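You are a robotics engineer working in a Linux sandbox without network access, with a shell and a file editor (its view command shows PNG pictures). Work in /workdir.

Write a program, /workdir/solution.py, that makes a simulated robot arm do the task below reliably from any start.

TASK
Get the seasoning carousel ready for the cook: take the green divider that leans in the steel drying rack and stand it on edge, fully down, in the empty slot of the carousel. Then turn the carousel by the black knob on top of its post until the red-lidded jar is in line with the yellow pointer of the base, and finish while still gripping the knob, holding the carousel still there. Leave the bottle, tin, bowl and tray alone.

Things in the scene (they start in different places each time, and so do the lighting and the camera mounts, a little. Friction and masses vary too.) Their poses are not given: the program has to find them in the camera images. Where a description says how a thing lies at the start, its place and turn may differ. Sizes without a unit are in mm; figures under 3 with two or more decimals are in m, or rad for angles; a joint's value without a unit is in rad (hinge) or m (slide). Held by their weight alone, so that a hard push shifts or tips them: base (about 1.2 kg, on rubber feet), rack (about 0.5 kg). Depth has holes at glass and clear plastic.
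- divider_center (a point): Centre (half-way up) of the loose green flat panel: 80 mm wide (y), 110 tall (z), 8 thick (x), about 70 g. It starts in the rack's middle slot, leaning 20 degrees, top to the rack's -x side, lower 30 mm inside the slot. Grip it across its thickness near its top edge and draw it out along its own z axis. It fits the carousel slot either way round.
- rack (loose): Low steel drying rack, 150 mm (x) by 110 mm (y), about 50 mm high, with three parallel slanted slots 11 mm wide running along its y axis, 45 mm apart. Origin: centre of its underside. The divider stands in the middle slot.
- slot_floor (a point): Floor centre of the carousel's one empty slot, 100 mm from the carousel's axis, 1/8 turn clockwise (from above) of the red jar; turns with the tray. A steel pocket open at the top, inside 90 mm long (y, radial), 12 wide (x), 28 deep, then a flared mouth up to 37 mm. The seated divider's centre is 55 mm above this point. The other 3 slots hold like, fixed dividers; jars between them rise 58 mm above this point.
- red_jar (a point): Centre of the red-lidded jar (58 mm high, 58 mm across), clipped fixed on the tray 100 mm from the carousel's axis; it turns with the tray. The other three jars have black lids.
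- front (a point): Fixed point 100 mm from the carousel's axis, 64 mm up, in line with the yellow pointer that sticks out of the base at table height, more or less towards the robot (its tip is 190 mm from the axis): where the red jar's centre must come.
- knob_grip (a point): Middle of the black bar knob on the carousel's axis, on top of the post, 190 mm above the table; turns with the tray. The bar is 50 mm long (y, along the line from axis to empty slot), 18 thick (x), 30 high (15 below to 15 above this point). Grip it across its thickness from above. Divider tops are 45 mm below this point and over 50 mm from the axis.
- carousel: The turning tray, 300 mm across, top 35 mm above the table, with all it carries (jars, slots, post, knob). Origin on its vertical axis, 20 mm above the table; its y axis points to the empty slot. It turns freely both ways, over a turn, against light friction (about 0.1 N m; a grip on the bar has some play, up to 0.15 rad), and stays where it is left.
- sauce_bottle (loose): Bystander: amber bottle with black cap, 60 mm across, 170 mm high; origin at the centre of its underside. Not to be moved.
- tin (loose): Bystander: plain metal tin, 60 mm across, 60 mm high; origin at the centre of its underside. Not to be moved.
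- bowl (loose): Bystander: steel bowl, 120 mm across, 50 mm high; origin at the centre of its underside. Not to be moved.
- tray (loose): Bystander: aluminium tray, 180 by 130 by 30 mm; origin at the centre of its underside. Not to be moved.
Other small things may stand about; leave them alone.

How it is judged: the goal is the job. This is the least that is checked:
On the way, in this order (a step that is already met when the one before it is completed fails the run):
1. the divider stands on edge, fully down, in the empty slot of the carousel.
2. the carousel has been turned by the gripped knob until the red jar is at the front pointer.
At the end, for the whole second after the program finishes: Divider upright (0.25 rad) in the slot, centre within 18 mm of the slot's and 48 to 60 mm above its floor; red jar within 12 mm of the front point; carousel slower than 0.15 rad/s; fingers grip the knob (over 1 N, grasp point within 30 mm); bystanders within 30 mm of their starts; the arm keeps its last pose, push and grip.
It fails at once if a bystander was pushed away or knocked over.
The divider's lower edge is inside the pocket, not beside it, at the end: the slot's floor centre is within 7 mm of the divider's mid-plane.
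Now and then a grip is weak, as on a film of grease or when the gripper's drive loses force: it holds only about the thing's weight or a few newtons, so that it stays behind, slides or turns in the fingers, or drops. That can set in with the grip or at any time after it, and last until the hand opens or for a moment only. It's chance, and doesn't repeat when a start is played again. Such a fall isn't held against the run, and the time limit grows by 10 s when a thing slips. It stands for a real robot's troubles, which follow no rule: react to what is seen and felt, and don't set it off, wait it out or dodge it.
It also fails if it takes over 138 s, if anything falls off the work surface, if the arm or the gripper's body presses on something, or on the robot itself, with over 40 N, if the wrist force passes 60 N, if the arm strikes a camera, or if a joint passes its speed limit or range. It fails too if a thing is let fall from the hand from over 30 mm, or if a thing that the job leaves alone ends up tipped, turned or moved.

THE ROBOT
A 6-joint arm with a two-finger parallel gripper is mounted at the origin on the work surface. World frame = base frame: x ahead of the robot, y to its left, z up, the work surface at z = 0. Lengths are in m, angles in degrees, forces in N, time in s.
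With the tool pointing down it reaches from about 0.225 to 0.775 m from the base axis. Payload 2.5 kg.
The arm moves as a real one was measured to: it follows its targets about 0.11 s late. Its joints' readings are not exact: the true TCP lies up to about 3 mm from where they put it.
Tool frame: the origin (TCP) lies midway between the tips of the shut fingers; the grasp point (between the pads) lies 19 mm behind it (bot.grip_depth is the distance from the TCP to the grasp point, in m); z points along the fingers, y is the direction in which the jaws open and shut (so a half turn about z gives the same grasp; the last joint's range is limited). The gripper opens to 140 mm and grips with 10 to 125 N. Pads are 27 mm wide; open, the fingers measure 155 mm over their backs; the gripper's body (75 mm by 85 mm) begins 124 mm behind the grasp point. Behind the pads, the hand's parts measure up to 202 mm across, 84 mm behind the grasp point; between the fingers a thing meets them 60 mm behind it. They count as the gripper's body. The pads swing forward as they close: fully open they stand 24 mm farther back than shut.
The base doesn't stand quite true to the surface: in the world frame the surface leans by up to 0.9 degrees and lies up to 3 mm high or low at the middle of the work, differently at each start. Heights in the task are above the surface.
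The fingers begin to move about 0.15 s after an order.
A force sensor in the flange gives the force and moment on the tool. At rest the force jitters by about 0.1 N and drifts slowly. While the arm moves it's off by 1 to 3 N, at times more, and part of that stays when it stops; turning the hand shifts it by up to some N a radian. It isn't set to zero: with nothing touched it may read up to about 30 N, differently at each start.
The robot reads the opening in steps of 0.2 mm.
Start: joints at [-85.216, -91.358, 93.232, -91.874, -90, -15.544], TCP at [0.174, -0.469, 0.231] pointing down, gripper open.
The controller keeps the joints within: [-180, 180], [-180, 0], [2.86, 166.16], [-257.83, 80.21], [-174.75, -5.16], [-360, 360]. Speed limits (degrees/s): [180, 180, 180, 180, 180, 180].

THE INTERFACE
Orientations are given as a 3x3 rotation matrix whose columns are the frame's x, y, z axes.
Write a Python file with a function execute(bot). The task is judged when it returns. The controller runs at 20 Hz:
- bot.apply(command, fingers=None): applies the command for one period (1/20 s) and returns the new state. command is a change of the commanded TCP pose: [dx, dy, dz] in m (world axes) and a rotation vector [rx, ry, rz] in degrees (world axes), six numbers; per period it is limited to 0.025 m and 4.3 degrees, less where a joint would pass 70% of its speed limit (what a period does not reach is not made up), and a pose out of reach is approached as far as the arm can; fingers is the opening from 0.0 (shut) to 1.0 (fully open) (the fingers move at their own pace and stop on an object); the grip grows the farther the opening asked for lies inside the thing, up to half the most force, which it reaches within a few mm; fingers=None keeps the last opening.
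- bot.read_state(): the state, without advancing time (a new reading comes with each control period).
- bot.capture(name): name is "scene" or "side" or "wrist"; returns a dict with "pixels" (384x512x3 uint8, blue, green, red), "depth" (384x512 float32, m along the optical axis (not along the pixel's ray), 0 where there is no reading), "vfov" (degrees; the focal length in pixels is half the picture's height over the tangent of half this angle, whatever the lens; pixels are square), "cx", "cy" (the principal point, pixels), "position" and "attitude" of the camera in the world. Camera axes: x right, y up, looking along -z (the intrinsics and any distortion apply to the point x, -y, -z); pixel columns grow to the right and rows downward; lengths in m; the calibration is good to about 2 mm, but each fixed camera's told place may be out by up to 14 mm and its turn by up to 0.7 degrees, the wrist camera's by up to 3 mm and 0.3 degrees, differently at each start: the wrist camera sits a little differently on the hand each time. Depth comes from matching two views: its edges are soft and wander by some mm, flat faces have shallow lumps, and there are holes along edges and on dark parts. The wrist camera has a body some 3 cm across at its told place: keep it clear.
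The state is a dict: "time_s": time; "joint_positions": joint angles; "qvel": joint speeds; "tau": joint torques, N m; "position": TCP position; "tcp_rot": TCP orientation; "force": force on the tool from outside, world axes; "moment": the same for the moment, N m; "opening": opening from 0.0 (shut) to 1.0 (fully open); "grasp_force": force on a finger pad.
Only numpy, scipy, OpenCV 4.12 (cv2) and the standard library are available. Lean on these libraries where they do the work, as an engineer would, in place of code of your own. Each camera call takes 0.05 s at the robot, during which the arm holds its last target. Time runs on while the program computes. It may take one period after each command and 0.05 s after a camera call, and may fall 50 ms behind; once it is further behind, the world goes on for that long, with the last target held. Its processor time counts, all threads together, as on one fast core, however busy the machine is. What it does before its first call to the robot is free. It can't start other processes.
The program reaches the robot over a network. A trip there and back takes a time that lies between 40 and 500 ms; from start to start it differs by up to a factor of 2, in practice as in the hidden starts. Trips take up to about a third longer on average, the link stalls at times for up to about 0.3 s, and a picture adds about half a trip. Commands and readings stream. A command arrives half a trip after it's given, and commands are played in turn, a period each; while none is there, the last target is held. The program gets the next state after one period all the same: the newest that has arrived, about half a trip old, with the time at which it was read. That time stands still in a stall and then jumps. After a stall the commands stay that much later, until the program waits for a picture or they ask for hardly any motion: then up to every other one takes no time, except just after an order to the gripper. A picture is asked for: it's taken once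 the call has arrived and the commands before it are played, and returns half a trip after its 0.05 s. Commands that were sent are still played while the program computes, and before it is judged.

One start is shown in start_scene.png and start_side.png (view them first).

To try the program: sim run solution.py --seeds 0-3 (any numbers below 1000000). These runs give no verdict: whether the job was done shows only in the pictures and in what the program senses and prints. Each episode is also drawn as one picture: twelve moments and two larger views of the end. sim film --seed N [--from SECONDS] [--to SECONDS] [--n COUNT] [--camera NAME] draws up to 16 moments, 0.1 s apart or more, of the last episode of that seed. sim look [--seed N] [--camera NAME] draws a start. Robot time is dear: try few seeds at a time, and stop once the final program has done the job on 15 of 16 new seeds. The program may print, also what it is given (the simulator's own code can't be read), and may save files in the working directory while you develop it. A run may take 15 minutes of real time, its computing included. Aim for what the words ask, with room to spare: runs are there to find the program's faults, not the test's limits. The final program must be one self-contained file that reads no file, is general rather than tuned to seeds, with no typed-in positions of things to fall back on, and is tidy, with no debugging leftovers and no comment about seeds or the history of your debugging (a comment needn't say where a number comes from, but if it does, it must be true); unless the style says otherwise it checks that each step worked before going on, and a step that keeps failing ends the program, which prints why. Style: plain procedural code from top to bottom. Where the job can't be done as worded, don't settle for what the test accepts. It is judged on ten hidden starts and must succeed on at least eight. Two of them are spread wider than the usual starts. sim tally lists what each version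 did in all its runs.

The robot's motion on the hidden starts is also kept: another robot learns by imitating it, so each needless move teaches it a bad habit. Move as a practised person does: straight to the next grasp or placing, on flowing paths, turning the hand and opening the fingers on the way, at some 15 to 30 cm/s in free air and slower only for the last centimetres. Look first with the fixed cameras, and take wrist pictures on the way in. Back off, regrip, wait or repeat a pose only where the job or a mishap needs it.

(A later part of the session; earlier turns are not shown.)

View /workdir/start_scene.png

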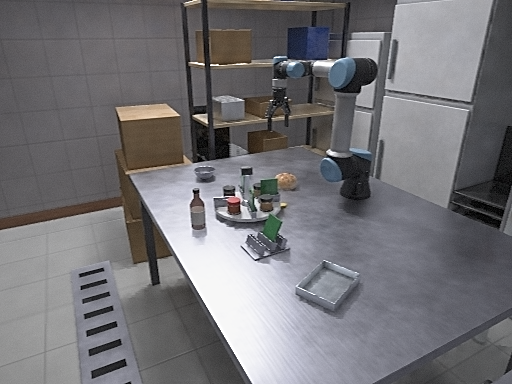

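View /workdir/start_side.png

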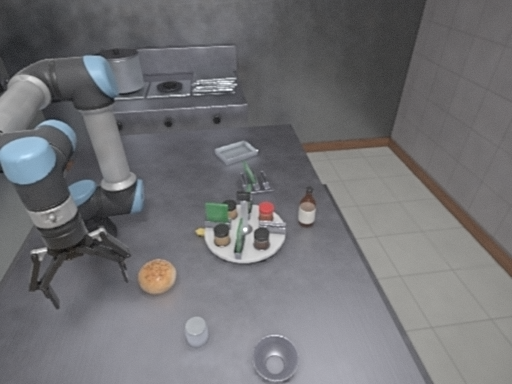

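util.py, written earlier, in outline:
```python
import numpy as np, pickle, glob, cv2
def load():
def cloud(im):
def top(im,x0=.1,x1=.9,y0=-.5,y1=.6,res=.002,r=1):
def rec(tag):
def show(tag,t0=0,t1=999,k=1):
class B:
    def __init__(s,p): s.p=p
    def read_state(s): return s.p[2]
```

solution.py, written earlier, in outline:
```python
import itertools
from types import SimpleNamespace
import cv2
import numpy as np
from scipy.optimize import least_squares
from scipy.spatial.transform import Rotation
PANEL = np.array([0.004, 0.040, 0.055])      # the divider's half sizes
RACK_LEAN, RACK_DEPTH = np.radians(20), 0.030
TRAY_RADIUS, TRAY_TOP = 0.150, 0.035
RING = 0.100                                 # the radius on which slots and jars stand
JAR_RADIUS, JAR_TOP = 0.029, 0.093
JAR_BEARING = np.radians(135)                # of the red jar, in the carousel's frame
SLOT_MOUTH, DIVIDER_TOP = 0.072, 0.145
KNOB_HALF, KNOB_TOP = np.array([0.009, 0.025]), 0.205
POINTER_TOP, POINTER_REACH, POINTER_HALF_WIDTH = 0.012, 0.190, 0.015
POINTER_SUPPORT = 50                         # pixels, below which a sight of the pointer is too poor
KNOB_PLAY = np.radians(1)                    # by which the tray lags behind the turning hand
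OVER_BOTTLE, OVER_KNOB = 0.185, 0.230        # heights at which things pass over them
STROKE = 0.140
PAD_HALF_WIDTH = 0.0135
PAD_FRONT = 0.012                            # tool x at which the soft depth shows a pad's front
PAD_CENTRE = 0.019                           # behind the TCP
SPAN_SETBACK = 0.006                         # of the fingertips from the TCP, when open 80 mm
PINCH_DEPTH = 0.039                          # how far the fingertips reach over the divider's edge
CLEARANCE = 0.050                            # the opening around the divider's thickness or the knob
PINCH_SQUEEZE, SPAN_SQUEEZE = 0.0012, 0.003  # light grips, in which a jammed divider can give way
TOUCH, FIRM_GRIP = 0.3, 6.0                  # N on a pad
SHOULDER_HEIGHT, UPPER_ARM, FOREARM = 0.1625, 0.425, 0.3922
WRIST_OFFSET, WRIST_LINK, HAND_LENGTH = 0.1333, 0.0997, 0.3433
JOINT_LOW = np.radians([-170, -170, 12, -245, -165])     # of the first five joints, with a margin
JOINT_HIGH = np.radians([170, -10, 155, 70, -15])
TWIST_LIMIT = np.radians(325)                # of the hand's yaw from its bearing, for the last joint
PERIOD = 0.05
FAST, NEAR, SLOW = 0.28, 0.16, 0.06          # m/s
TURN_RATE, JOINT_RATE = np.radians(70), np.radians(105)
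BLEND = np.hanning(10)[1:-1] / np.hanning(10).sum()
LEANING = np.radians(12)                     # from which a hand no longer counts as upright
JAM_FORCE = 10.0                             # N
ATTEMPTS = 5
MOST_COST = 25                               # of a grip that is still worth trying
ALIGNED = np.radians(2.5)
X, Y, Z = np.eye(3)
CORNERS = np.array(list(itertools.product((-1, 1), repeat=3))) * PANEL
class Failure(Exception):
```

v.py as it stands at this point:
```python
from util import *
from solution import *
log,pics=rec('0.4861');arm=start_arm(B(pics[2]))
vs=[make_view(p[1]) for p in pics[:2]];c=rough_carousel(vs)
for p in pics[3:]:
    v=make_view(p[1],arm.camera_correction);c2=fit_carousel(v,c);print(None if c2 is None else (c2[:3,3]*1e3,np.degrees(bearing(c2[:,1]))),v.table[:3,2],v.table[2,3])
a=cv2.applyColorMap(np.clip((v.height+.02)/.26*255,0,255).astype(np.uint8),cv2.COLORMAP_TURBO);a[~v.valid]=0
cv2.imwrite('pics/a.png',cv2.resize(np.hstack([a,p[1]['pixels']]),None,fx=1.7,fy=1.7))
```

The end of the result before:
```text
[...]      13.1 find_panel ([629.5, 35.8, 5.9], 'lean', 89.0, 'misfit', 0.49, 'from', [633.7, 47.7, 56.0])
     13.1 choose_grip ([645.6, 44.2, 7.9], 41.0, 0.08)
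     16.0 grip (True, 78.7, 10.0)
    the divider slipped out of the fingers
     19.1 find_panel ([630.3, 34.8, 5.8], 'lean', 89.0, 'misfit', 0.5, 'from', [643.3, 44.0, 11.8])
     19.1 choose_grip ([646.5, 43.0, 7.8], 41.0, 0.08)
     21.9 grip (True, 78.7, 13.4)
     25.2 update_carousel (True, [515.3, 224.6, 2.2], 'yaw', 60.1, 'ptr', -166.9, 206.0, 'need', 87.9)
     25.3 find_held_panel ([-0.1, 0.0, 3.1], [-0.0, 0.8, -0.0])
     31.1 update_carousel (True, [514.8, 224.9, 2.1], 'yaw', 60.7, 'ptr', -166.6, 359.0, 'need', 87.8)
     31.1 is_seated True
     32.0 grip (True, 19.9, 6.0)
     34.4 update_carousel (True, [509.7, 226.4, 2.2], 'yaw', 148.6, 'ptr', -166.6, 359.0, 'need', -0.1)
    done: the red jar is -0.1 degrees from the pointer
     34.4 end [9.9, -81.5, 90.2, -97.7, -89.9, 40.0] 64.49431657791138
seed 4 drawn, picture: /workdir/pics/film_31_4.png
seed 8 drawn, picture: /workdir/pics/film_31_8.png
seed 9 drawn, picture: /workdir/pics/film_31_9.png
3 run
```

```bash
cd /workdir; python3 -c "
from util import *
show('0.4861',21.5,24);print();show('0.4851',15.9,17.4);print();show('0.4851',27.5,35,2)"; sim film --seed 4 --from 22.2 --to 23.4 --n 9 --camera wrist; sim film --seed 4 --from 22.6 --to 23.2 --n 4 --camera side
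```

```text
21.54 [ 6.1 -2.1 -9.8] -0.0 77.0 [ 642.7 -203.3  264.1] 77.9 25.1 [-3.2  4.6 -3.2] 0.02
21.59 [  6.4  -2.2 -10.3] -0.0 77.0 [ 639.4 -202.6  261.5] 77.9 25.1 [-2.7  4.2 -2.4] 0.03
21.63 [  5.4  -1.8 -10.1] -0.0 77.0 [ 636.6 -201.9  259.4] 77.9 25.1 [-2.4  3.4 -3.3] 0.04
21.68 [ 3.6 -1.3 -9.4] 0.0 77.0 [ 633.1 -201.1  256.8] 77.9 25.1 [-2.3  3.8 -2.5] 0.03
21.73 [ 2.  -0.7 -8.7] 0.0 77.0 [ 629.6 -200.2  254.2] 77.9 25.1 [-2.6  3.1 -4.5] 0.04
21.78 [ 0.7 -0.3 -7.9] 0.0 77.0 [ 626.4 -199.3  251.5] 77.9 25.1 [-2.5  2.9 -3.1] 0.06
21.83 [ 0.1 -0.1 -6.9] 0.0 77.0 [ 623.6 -198.7  248.5] 77.9 25.1 [-3.5  3.3 -3.6] 0.09
21.92 [-0.1 -0.  -5.8] 0.0 77.0 [ 622.1 -198.7  241.2] 77.9 25.1 [-3.5  2.  -2.9] 0.13
21.97 [-0.  -0.  -4.8] 0.0 77.0 [ 623.7 -199.5  235. ] 77.9 25.1 [-3.   2.  -2.2] 0.13
22.02 [-0.  -0.  -3.8] 0.0 77.0 [ 628.2 -201.2  225.7] 77.9 25.1 [-2.4  3.5 -3. ] 0.12
22.07 [-0.  -0.  -3.3] 0.0 77.0 [ 633.4 -202.8  216.4] 77.9 25.0 [-2.3  1.5 -3.2] 0.05
22.12 [-0. -0. -3.] 0.0 77.0 [ 638.9 -204.6  206.5] 77.9 25.0 [-1.8  1.9 -4.3] 0.01
22.18 [-0. -0. -3.] 0.0 77.0 [ 643.6 -206.   196.6] 77.9 25.1 [-1.2  2.4 -4.4] -0.01
22.23 [-0. -0. -3.] 0.0 77.0 [ 647.1 -207.1  187.3] 77.9 25.0 [-0.5  3.  -4.4] -0.02
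22.27 [-0. -0. -3.] 0.0 77.0 [ 649.4 -207.8  178.6] 77.9 25.1 [-1.3  2.3 -5.2] 0.0
22.32 [-0. -0. -3.] 0.0 77.0 [ 650.5 -208.2  170.8] 77.9 25.1 [-1.6  2.5 -4.8] 0.02
22.38 [-0. -0. -3.] 0.0 77.0 [ 650.9 -208.3  164.2] 77.9 25.1 [-1.3  2.5 -5. ] 0.02
22.43 [-0. -0. -3.] 0.0 77.0 [ 651.  -208.4  159.1] 77.9 25.1 [-1.8  2.6 -4.4] 0.05
22.47 [-0.  -0.  -2.9] 0.0 77.0 [ 651.  -208.4  155.3] 77.9 25.1 [-2.4  2.7 -4.1] 0.05
22.52 [-0.  -0.  -2.6] 0.0 77.0 [ 651.  -208.5  151.2] 77.9 25.1 [-1.5  2.6 -4.2] 0.04
22.57 [-0.  -0.  -2.1] 0.0 77.0 [ 651.  -208.5  147.6] 77.9 25.1 [-1.9  2.3 -4. ] 0.05
22.62 [-0.  -0.  -1.5] 0.0 77.0 [ 651.  -208.5  144.3] 77.9 25.1 [-2.   2.7 -4. ] 0.05
22.67 [-0.  -0.  -0.9] 0.0 77.0 [ 651.  -208.6  141.2] 77.9 25.1 [-1.9  2.9 -4. ] 0.05
22.72 [-0.  -0.  -0.4] 0.0 77.0 [ 650.8 -208.2  138.7] 77.9 26.1 [-6.2  2.  24.1] 0.94
22.77 [-0.  -0.  -0.2] 0.0 77.0 [ 650.8 -207.7  137.6] 77.9 26.8 [-7.5  3.9 43.7] 0.9
22.82 [-0.  -0.  -0.1] 0.0 77.0 [ 650.8 -207.3  136.3] 77.9 26.3 [-7.   3.1 49.1] 0.99
22.87 [0.  0.  0.2] 0.0 77.0 [ 650.8 -207.3  133.9] 77.9 23.8 [-6.   4.5 45. ] 0.72
22.92 [0.  0.  0.9] 0.0 77.0 [ 651.1 -208.5  128.7] 77.7 21.9 [-2.5  2.5 -5.5] 0.13
22.98 [0.  0.  2.3] 0.0 77.0 [ 650.8 -208.7  123.3] 77.7 21.9 [-1.9  2.3 -4.4] 0.05
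23.02 [0. 0. 4.] 0.0 77.0 [ 650.7 -208.7  120.3] 77.7 21.9 [-1.6  3.  -3.5] 0.05
23.07 [0.  0.  5.7] 0.0 77.0 [ 650.7 -208.7  117.9] 77.7 21.9 [-2.2  2.3 -3.7] 0.04
23.12 [0. 0. 7.] 0.0 77.0 [ 650.7 -208.7  116.1] 77.7 21.9 [-2.5  3.1 -4.2] 0.06
23.18 [0.  0.  7.8] 0.0 77.0 [ 650.7 -208.7  115. ] 77.7 21.9 [-2.3  2.3 -3.9] 0.05
23.23 [0. 0. 8.] 0.0 77.0 [ 650.7 -208.7  114.3] 77.7 21.9 [-2.4  2.6 -3.1] 0.05
23.28 [-0.  0.  8.] 0.0 77.0 [ 650.7 -208.7  114. ] 77.7 21.9 [-2.3  2.5 -3. ] 0.06
23.32 [-0.3  0.1  8.1] 0.0 77.0 [ 650.6 -208.7  114. ] 77.7 21.9 [-2.3  2.5 -3.3] 0.05
23.36 [-1.1  0.4  8.5] 0.0 77.0 [ 650.6 -208.7  114.4] 77.7 21.9 [-2.5  2.5 -3.6] 0.05
23.41 [-2.4  0.9  9.2] 0.0 77.0 [ 650.6 -208.7  115.7] 77.7 21.9 [-2.3  2.4 -4.5] 0.05
23.45 [-4.   1.4 10. ] 0.0 77.0 [ 650.6 -208.7  117.8] 77.7 21.9 [-1.9  2.4 -4.5] 0.05
23.50 [-5.4  1.9 10.7] 0.0 77.0 [ 650.6 -208.7  121.7] 77.7 21.9 [-2.2  2.9 -5. ] 0.05
23.55 [-6.1  2.2 10.9] 0.0 77.0 [ 650.6 -208.7  127.1] 77.7 21.9 [-1.7  3.1 -5.1] 0.04
23.62 [-5.6  2.  10.3] -0.0 77.0 [ 650.7 -208.7  136.2] 77.7 21.9 [-2.1  2.5 -5.6] 0.04
23.67 [-3.9  1.4  8.8] 0.0 77.0 [ 650.7 -208.8  143.7] 77.7 21.9 [-3.4  1.8 -4.7] 0.05
23.73 [-1.6  0.6  6.9] -0.0 77.0 [ 650.7 -208.8  153. ] 77.7 21.9 [-1.7  2.1 -3.7] 0.04
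23.77 [ 0.7 -0.1  5. ] 0.0 77.0 [ 650.5 -208.7  161. ] 77.7 21.9 [-1.5  2.  -4.7] 0.02
23.82 [ 2.3 -0.7  3.6] 0.0 77.0 [ 649.5 -208.4  169.3] 77.7 21.9 [-0.9  2.5 -3.7] 0.01
23.88 [ 3.2 -1.   2.9] -0.0 77.0 [ 647.6 -207.7  178.2] 77.7 21.9 [-1.3  2.6 -3.6] -0.0
23.93 [ 3.4 -1.1  2.7] 0.0 77.0 [ 644.4 -206.6  187.6] 77.7 21.9 [-1.5  1.5 -5.5] -0.01
23.97 [ 3.4 -1.1  2.7] 0.0 77.0 [ 640.8 -205.3  195.9] 77.7 21.9 [-1.6  2.1 -5.4] 0.01

15.91 [0. 0. 0.] 0.0 77.0 [643.4  43.9   8.6] 99.9 0.0 [-8.4 -5.5 -5. ] -0.14
16.01 [0. 0. 0.] 0.0 77.0 [643.4  43.9   8.5] 78.7 10.0 [-7.4 -4.1  0.7] -0.27
16.06 [-0.   0.   0.2] 0.0 77.0 [643.5  44.    8.7] 77.7 18.8 [-8.8 -5.4 -3.2] -0.23
16.08 [-0.   0.   0.9] 0.0 77.0 [643.5  43.9   8.7] 77.7 19.0 [-8.7 -5.2 -3.1] -0.23
16.13 [-0.   0.   2.3] 0.0 77.0 [643.5  43.9   8.7] 77.7 19.0 [-8.2 -5.3 -3.1] -0.23
16.18 [-0.  0.  4.] 0.0 77.0 [643.5  43.9   8.7] 77.7 19.0 [-8.5 -5.7 -5.5] -0.16
16.27 [-0.   0.1  5.7] 0.0 77.0 [643.4  43.9   8.6] 77.7 19.5 [-8.3 -5.4 -3.8] -0.18
16.32 [-0.   0.1  7. ] 0.0 77.0 [643.4  43.9   8.5] 79.0 5.9 [-8.7 -6.1 -5.7] -0.15
16.34 [-0.   0.1  7.7] 0.0 77.0 [643.4  43.9   8.5] 79.3 4.3 [-8.5 -6.1 -5.5] -0.14
16.38 [-0.2  0.1  8.1] 0.0 77.0 [643.4  43.9   8.5] 79.3 3.8 [-8.5 -6.  -5.4] -0.14
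16.43 [-0.7  0.   8.5] 0.0 77.0 [643.4  43.9   8.5] 79.5 3.7 [-8.7 -6.  -5.5] -0.15
16.51 [-1.7 -0.1  9.3] 0.0 77.0 [643.4  43.9   8.5] 79.5 3.7 [-8.6 -5.8 -5.5] -0.15
16.56 [-2.9 -0.2 10.4] 0.0 77.0 [643.4  43.9   8.5] 79.5 3.6 [-8.7 -6.  -6. ] -0.14
16.61 [-4.  -0.3 11.4] 0.0 77.0 [643.4  43.9   8.9] 79.5 3.3 [-8.6 -5.8 -6.4] -0.15
16.67 [-4.9 -0.3 12.1] 0.0 77.0 [643.3  44.   10. ] 79.5 2.1 [-8.7 -5.8 -6. ] -0.16
16.72 [-5.4 -0.4 12.6] 0.0 77.0 [643.3  44.   11.8] 78.5 0.6 [-8.3 -5.1 -6.3] -0.29
16.76 [-5.6 -0.4 12.7] 0.0 77.0 [643.2  44.   14.4] 77.0 0.0 [-9.3 -6.4 -6.8] -0.16
16.81 [-3.3 -0.2  7.6] 0.0 77.0 [643.1  44.1  18.9] 77.0 0.0 [-8.4 -5.8 -6.7] -0.14
16.86 [-1.4 -0.1  3.2] 0.0 77.0 [643.2  44.1  25. ] 77.0 0.0 [-8.1 -5.9 -6.9] -0.14
16.89 [-0.   0.   0.4] 0.0 77.0 [643.2  44.2  29.6] 77.0 0.0 [-8.2 -6.6 -6.1] -0.15
16.92 [-0.   0.   1.6] 0.0 77.0 [643.2  44.2  33.2] 77.0 0.0 [-8.9 -6.4 -6.8] -0.15
16.97 [-0.   0.   3.8] 0.0 77.0 [643.   44.2  41. ] 77.0 0.0 [-8.8 -5.9 -7. ] -0.14
17.02 [-0.   0.1  6.6] 0.0 77.0 [642.3  44.2  49.4] 77.0 0.0 [-8.  -5.8 -6.7] -0.13
17.09 [-0.   0.1  9.2] 0.0 77.0 [639.7  44.1  63.2] 77.0 0.0 [-8.  -6.8 -6.9] -0.14
17.09 [-0.1  0.1 10.5] 0.0 77.0 [639.7  44.1  63.2] 77.0 0.0 [-8.  -6.8 -6.9] -0.14
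17.22 [-0.1  0.1 10.5] 0.0 77.0 [630.4  43.5  90.9] 77.0 0.0 [-8.8 -6.1 -6.3] -0.15
17.27 [-0.   0.1  9.8] 0.0 77.0 [625.5  43.2 103.2] 77.0 0.0 [-8.5 -5.1 -6.6] -0.14
17.32 [-0.   0.1  9.4] 0.0 77.0 [620.8  42.9 114.8] 77.0 0.0 [-8.8 -7.8 -5.6] -0.2
17.37 [0.1 0.1 9.3] -0.0 77.0 [617.2  42.7 123.8] 77.0 0.0 [-8.7 -6.3 -3.7] -0.17

27.60 [0. 0. 0.] 0.0 90.0 [560.3 312.3 130.5] 77.9 24.2 [-12.1  -4.4  -9.4] -0.17
27.68 [0. 0. 0.] 0.0 90.0 [560.3 312.3 125.5] 77.9 24.2 [-12.2  -3.8 -10.1] -0.16
27.78 [0.  0.  0.9] 0.0 90.0 [560.2 312.2 119.6] 77.9 24.2 [-12.5  -3.8 -10.4] -0.16
27.87 [0. 0. 4.] 0.0 90.0 [560.2 312.2 114.7] 77.9 24.2 [-12.7  -4.4 -10.4] -0.17
27.93 [0. 0. 7.] 0.0 90.0 [560.1 312.2 111.2] 77.9 24.2 [-13.   -4.9  -9.9] -0.17
28.03 [0.  0.  8.5] 0.0 90.0 [560.  312.1 107.6] 77.9 24.2 [-13.2  -3.9 -10.5] -0.18
28.12 [ 0.   0.  10.6] 0.0 90.0 [560.  312.1 106.1] 77.9 24.2 [-12.8  -4.  -10.5] -0.18
28.23 [-0.  -0.  12.8] 0.0 90.0 [560.1 312.1 105.9] 85.7 0.0 [-13.1  -4.1  -8.8] -0.17
28.32 [-0.3 -0.6 11. ] 0.4 90.0 [560.1 312.1 106.3] 90.0 0.0 [-12.7  -4.1  -9.4] -0.16
28.51 [-1.  -1.8  5.4] 1.3 90.0 [560.  312.1 116.3] 90.0 0.0 [-12.7  -4.1 -10.1] -0.17
28.60 [-1.5 -2.8  1. ] 2.0 90.0 [560.1 312.1 128.4] 90.0 0.0 [-11.7  -4.  -10.6] -0.14
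28.67 [-1.6 -3.   0. ] 2.3 90.0 [560.1 312.2 139.2] 90.0 0.0 [-12.4  -3.8 -10.1] -0.17
28.74 [-1.6 -3.   0. ] 2.4 90.0 [560.2 312.2 153.2] 90.0 0.0 [-13.   -4.   -9.5] -0.17
28.82 [-1.6 -3.   0. ] 2.5 90.0 [560.2 312.2 169.8] 90.0 0.0 [-12.7  -5.2 -10. ] -0.15
29.00 [-1.6 -3.   0. ] 2.6 90.0 [559.5 311.  211.5] 90.0 0.0 [-12.7  -4.5  -8.3] -0.13
29.10 [-1.6 -3.   0. ] 2.7 90.0 [557.7 307.7 223.7] 90.0 0.0 [-12.5  -4.2  -7.7] -0.14
29.17 [-1.6 -3.   0. ] 2.8 90.0 [555.9 304.3 226.9] 90.0 0.0 [-12.8  -4.2  -8.1] -0.16
29.27 [-1.6 -3.   0. ] 2.9 90.0 [552.9 298.4 228.3] 90.0 0.0 [-12.1  -5.   -8.2] -0.16
29.40 [-1.6 -3.   0. ] 2.9 90.0 [548.6 290.4 228.5] 90.0 0.0 [-11.1  -4.5  -8. ] -0.16
29.51 [-1.6 -3.   0. ] 3.0 90.0 [545.1 283.9 228.5] 90.0 0.0 [-11.7  -6.   -8. ] -0.17
29.56 [-1.6 -3.   0. ] 3.0 90.0 [543.5 280.9 228.5] 90.0 0.0 [-11.2  -6.5  -7.4] -0.16
29.62 [-1.6 -3.   0. ] 3.0 90.0 [541.4 276.9 228.5] 90.0 0.0 [-11.3  -5.6  -6.8] -0.15
29.72 [-1.5 -2.8 -0.4] 2.9 90.0 [538.4 271.5 228.5] 90.0 0.0 [-12.3  -6.6  -6.4] -0.16
29.82 [-1.1 -2.  -2.7] 2.0 90.0 [535.1 265.5 228.4] 90.0 0.0 [-11.3  -6.2  -6.8] -0.15
29.90 [-0.4 -0.7 -6. ] 0.7 90.0 [532.4 260.5 228.4] 90.0 0.0 [-10.   -5.8  -6. ] -0.15
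30.05 [-0.  -0.1 -7.6] 0.1 90.0 [527.6 251.5 228.4] 90.0 0.0 [-9.1 -4.8 -6.6] -0.13
30.20 [ 0.   0.  -5.7] 0.0 90.0 [522.7 242.6 228.4] 90.0 0.0 [-8.5 -5.8 -5.8] -0.1
30.29 [ 0.   0.  -2.3] 0.0 90.0 [519.8 237.1 228.4] 90.0 0.0 [-7.3 -6.2 -6.9] -0.1
30.38 [ 0.   0.  -0.2] 0.0 90.0 [517.3 232.4 227.8] 90.0 0.0 [-7.  -6.7 -7. ] -0.08
31.27 [-0.2  0.3 -0. ] 0.1 0.0 [512.9 224.7 178.8] 90.0 0.0 [-7.4 -5.7 -7.3] -0.06
31.34 [-0.2  0.3 -0. ] 0.1 0.0 [512.9 224.7 178.7] 90.0 0.0 [-7.4 -5.9 -7.2] -0.06
31.44 [0. 0. 0.] 0.0 0.0 [512.9 224.7 178.7] 90.0 0.0 [-7.5 -5.9 -7.2] -0.06
31.54 [0. 0. 0.] 0.0 0.0 [512.9 224.7 178.7] 90.0 0.0 [-7.5 -5.9 -7.2] -0.06
31.63 [0. 0. 0.] 0.0 0.0 [512.9 224.8 178.7] 90.0 0.0 [-7.4 -5.4 -7.1] -0.05
31.73 [0. 0. 0.] 0.0 0.0 [512.7 225.1 178.7] 86.0 0.0 [-7.6 -5.4 -7.1] -0.05
31.84 [0. 0. 0.] 0.0 0.0 [512.4 225.6 178.7] 59.3 0.0 [-7.4 -6.2 -7.6] -0.06
31.95 [0. 0. 0.] 0.0 0.0 [512.3 225.8 178.7] 32.2 0.0 [-7.1 -5.9 -7.6] -0.06
32.06 [0. 0. 0.] 0.1 0.0 [512.9 225.6 179.2] 15.4 64.6 [-2.5 -8.  -4.4] 0.03
32.14 [0. 0. 0.] 1.0 0.0 [512.9 225.6 179.2] 15.4 64.7 [-3.1 -8.1 -4. ] -0.03
32.21 [0. 0. 0.] 2.4 0.0 [512.9 225.6 179.2] 15.4 64.7 [-3.4 -8.  -4. ] -0.03
32.34 [0. 0. 0.] 3.3 0.0 [512.9 225.6 179.2] 15.4 64.7 [-3.2 -7.9 -4.5] -0.03
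32.43 [0. 0. 0.] 3.4 0.0 [512.9 225.6 179.2] 15.4 64.7 [-3.1 -8.  -3.9] -0.03
32.53 [0. 0. 0.] 3.4 0.0 [512.9 225.6 179.2] 15.4 64.7 [-3.5 -7.7 -4.2] -0.07
32.65 [0. 0. 0.] 3.4 0.0 [512.9 225.6 179.2] 15.4 64.7 [-3.4 -8.1 -4.1] -0.22
32.75 [ 0. -0.  0.] 3.4 0.0 [513.  225.6 179.2] 15.4 64.6 [-1.8 -8.4 -4.8] -0.29
32.86 [ 0. -0.  0.] 3.4 0.0 [513.1 225.5 179.2] 15.4 64.6 [ 0.2 -7.8 -4.6] -0.27
32.96 [0. 0. 0.] 3.4 0.0 [513.2 225.5 179.2] 15.4 64.5 [-0.3 -8.5 -5.2] -0.13
33.05 [0. 0. 0.] 3.4 0.0 [513.3 225.5 179.2] 15.4 64.5 [ 1.5 -8.  -6.2] -0.27
33.16 [0. 0. 0.] 3.4 0.0 [513.2 225.5 179.2] 15.4 64.5 [ 0.9 -8.  -6. ] -0.22
33.27 [0. 0. 0.] 3.4 0.0 [513.2 225.6 179.2] 15.4 64.5 [ 0.8 -5.7 -6.9] -0.18
33.37 [0. 0. 0.] 3.3 0.0 [513.2 225.6 179.2] 15.4 64.5 [ 1.3 -5.3 -6.3] -0.17
33.42 [0. 0. 0.] 2.4 0.0 [513.2 225.6 179.2] 15.4 64.5 [ 1.  -5.  -6.2] -0.17
33.52 [0. 0. 0.] 1.0 0.0 [513.2 225.7 179.2] 15.4 64.5 [ 1.9 -4.5 -5.8] -0.16
33.62 [0. 0. 0.] 0.1 0.0 [513.2 225.8 179.2] 15.4 64.5 [ 1.5 -2.2 -5.8] -0.14
picture: /workdir/pics/part_1_4.png
picture: /workdir/pics/part_2_4.png
```

View /workdir/pics/part_1_4.png

```bash
cd /workdir; cat > v.py <<'E'
from util import *
from solution import *
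T=[]
for f,idx in(('0.4861',(7,8)),('0.4851',(7,8,9))):
  log,pics=rec(f);arm=start_arm(B(pics[2]));print(len(pics))
  for i in idx:
    v=make_view(pics[i][1],arm.camera_correction);v.tool=v.camera@inverse(arm.camera_mount)
    L=transform(inverse(v.tool),v.points);m=v.valid&(v.green>.1)&(np.linalg.norm(L,axis=-1)<.09)&(abs(L[...,1])<.039)
    s=pics[i][2];print(i,(v.tool[:3,3]-s['position'])*1e3,np.degrees(angle_between(v.tool,pose(s['position'],s['tcp_rot']))))
    if m.sum()>500 and s['opening']>.5 and s['grasp_force']>1:
        core=largest_blob(without_specks(m,3));g=min(panel_guesses(v,core),key=lambda g:contradiction(v,g));p,e=fit_panel(v,with_soft_edge(v,core),g,np.repeat([.02,.3],3));print((inverse(v.tool)@p).round(4),e)
    T.append(pics[i][1]['pixels'])
cv2.imwrite('pics/a.png',np.hstack(T[1:]))
E
python3 v.py
```

View /workdir/pics/a.png

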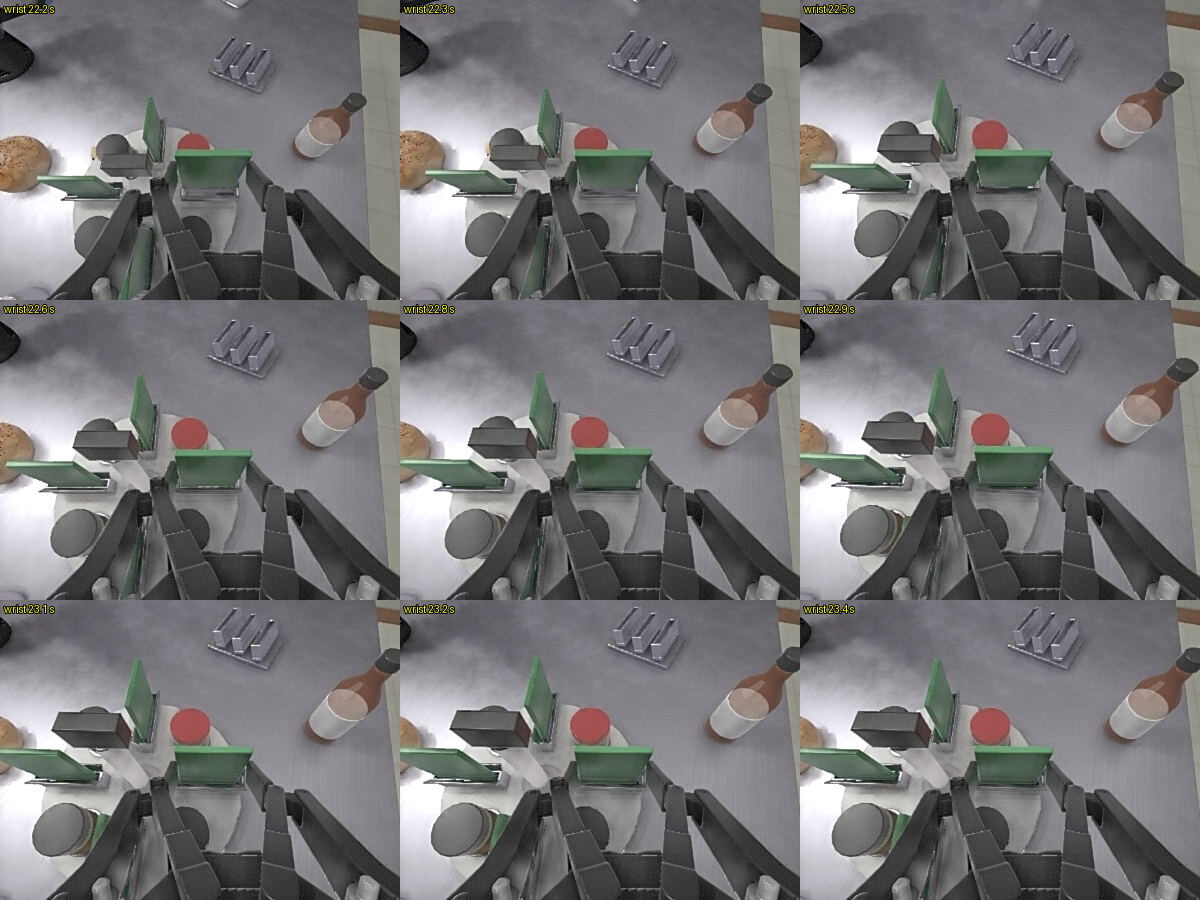

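```text
13
7 [ 1.22967909  2.36009506 -0.18750327] 1.0565738877072413
[[-0.7872 -0.0062  0.6167 -0.0088]
 [ 0.0061  0.9998  0.0179 -0.0024]
 [-0.6167  0.0179 -0.787   0.018 ]
 [ 0.      0.      0.      1.    ]] 0.6002967917002587
8 [-1.07254742  0.91390945 -0.52060913] 1.0791637107644816
[[-0.7775 -0.0153  0.6287 -0.0056]
 [ 0.001   0.9997  0.0255 -0.0016]
 [-0.6288  0.0204 -0.7773  0.0157]
 [ 0.      0.      0.      1.    ]] 0.607204376370004
10
7 [-0.44523665 -3.94490589  0.06212234] 1.0334881790759756
[[ 0.6563 -0.0004 -0.7545  0.0095]
 [-0.0122 -0.9999 -0.01   -0.0008]
 [-0.7544  0.0158 -0.6562  0.011 ]
 [ 0.      0.      0.      1.    ]] 1.3561893940670515
8 [-0.14191099 -0.05134994  2.20172331] 0.04155055555611685
9 [ 0.02901021 -0.00879041 -0.00757857] 1.0802510820840205
```

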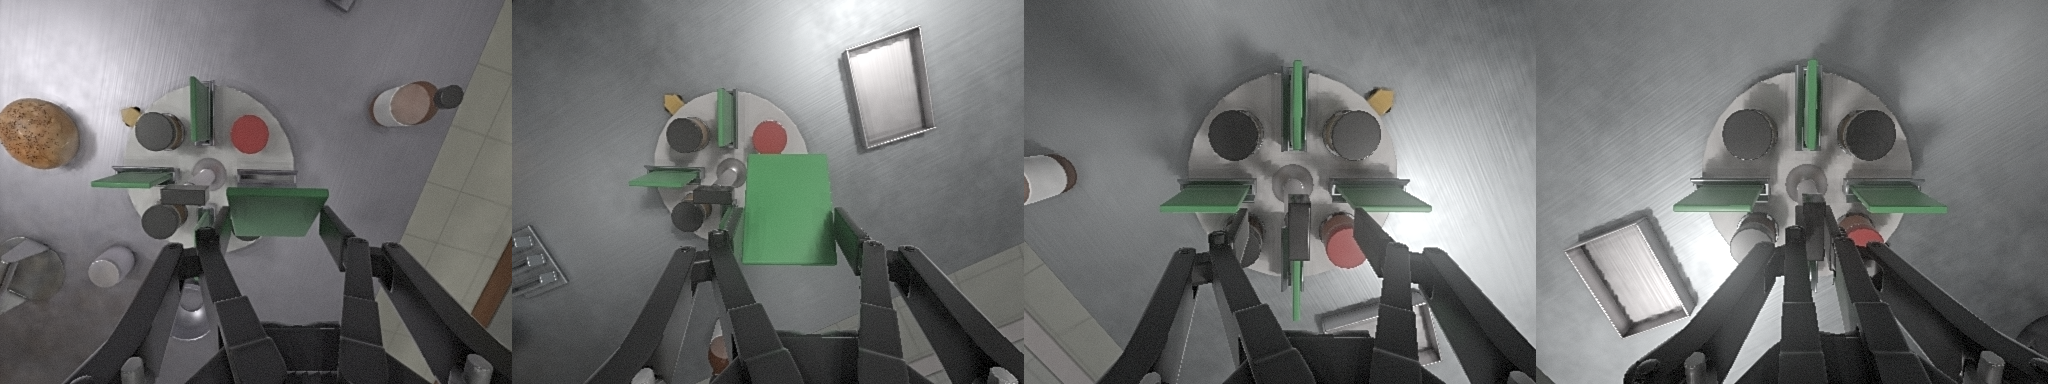

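```bash
cd /workdir; cat > v.py <<'E'
from util import *
from solution import *
def draw(a,v,pts,k=2):
    px=project(v,pts)[0];cv2.polylines(a,[((px+.5)*k*16-8).astype(np.int32)],True,(0,255,255),1,cv2.LINE_AA,4)
log,pics=rec('0.4851');arm=start_arm(B(pics[2]));c=rough_carousel([make_view(p[1]) for p in pics[:2]]);T=[]
for i in(7,8,9):
    v=make_view(pics[i][1],arm.camera_correction);c=fit_carousel(v,c);print(c[:3,3],np.degrees(c[:2,2]),transform(c,Z*.19),pics[i][2]['position'],pics[i][2]['tcp_rot'][:2,2]*57.3)
    a=cv2.resize(pics[i][1]['pixels'],None,fx=2,fy=2,interpolation=cv2.INTER_CUBIC);th=np.linspace(0,6.283,60)
    ci=lambda x,y,r,z:transform(c,np.c_[x+r*np.cos(th),y+r*np.sin(th),z+0*th])
    draw(a,v,ci(0,0,.15,.035))
    for x in(-.0707,.0707):
        for y in(-.0707,.0707):draw(a,v,ci(x,y,.029,.093))
    draw(a,v,transform(c,np.c_[np.array([[1,1],[1,-1],[-1,-1],[-1,1]])*KNOB_HALF,[.205]*4]));T.append(a[80:600,250:850])
cv2.imwrite('pics/a.png',np.hstack(T))
E
python3 v.py
```

View /workdir/pics/a.png

```text
[0.51532785 0.22457752 0.00215171] [0.59300286 0.27622271] [0.51729432 0.22549351 0.19213933] [0.55118593 0.31722001 0.31174683] [ 0.50125045 -0.46003446]
[0.51478367 0.22492856 0.00215   ] [0.56154153 0.52992426] [0.51664581 0.22668586 0.19213275] [0.51292142 0.22472165 0.17876452] [-0.15315143  0.26252553]
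[0.50973134 0.22637596 0.0022686 ] [0.39907764 0.46404735] [0.51105473 0.2279148  0.19225776] [0.51310431 0.22619618 0.17919058] [-0.96648804 -0.02750235]
```

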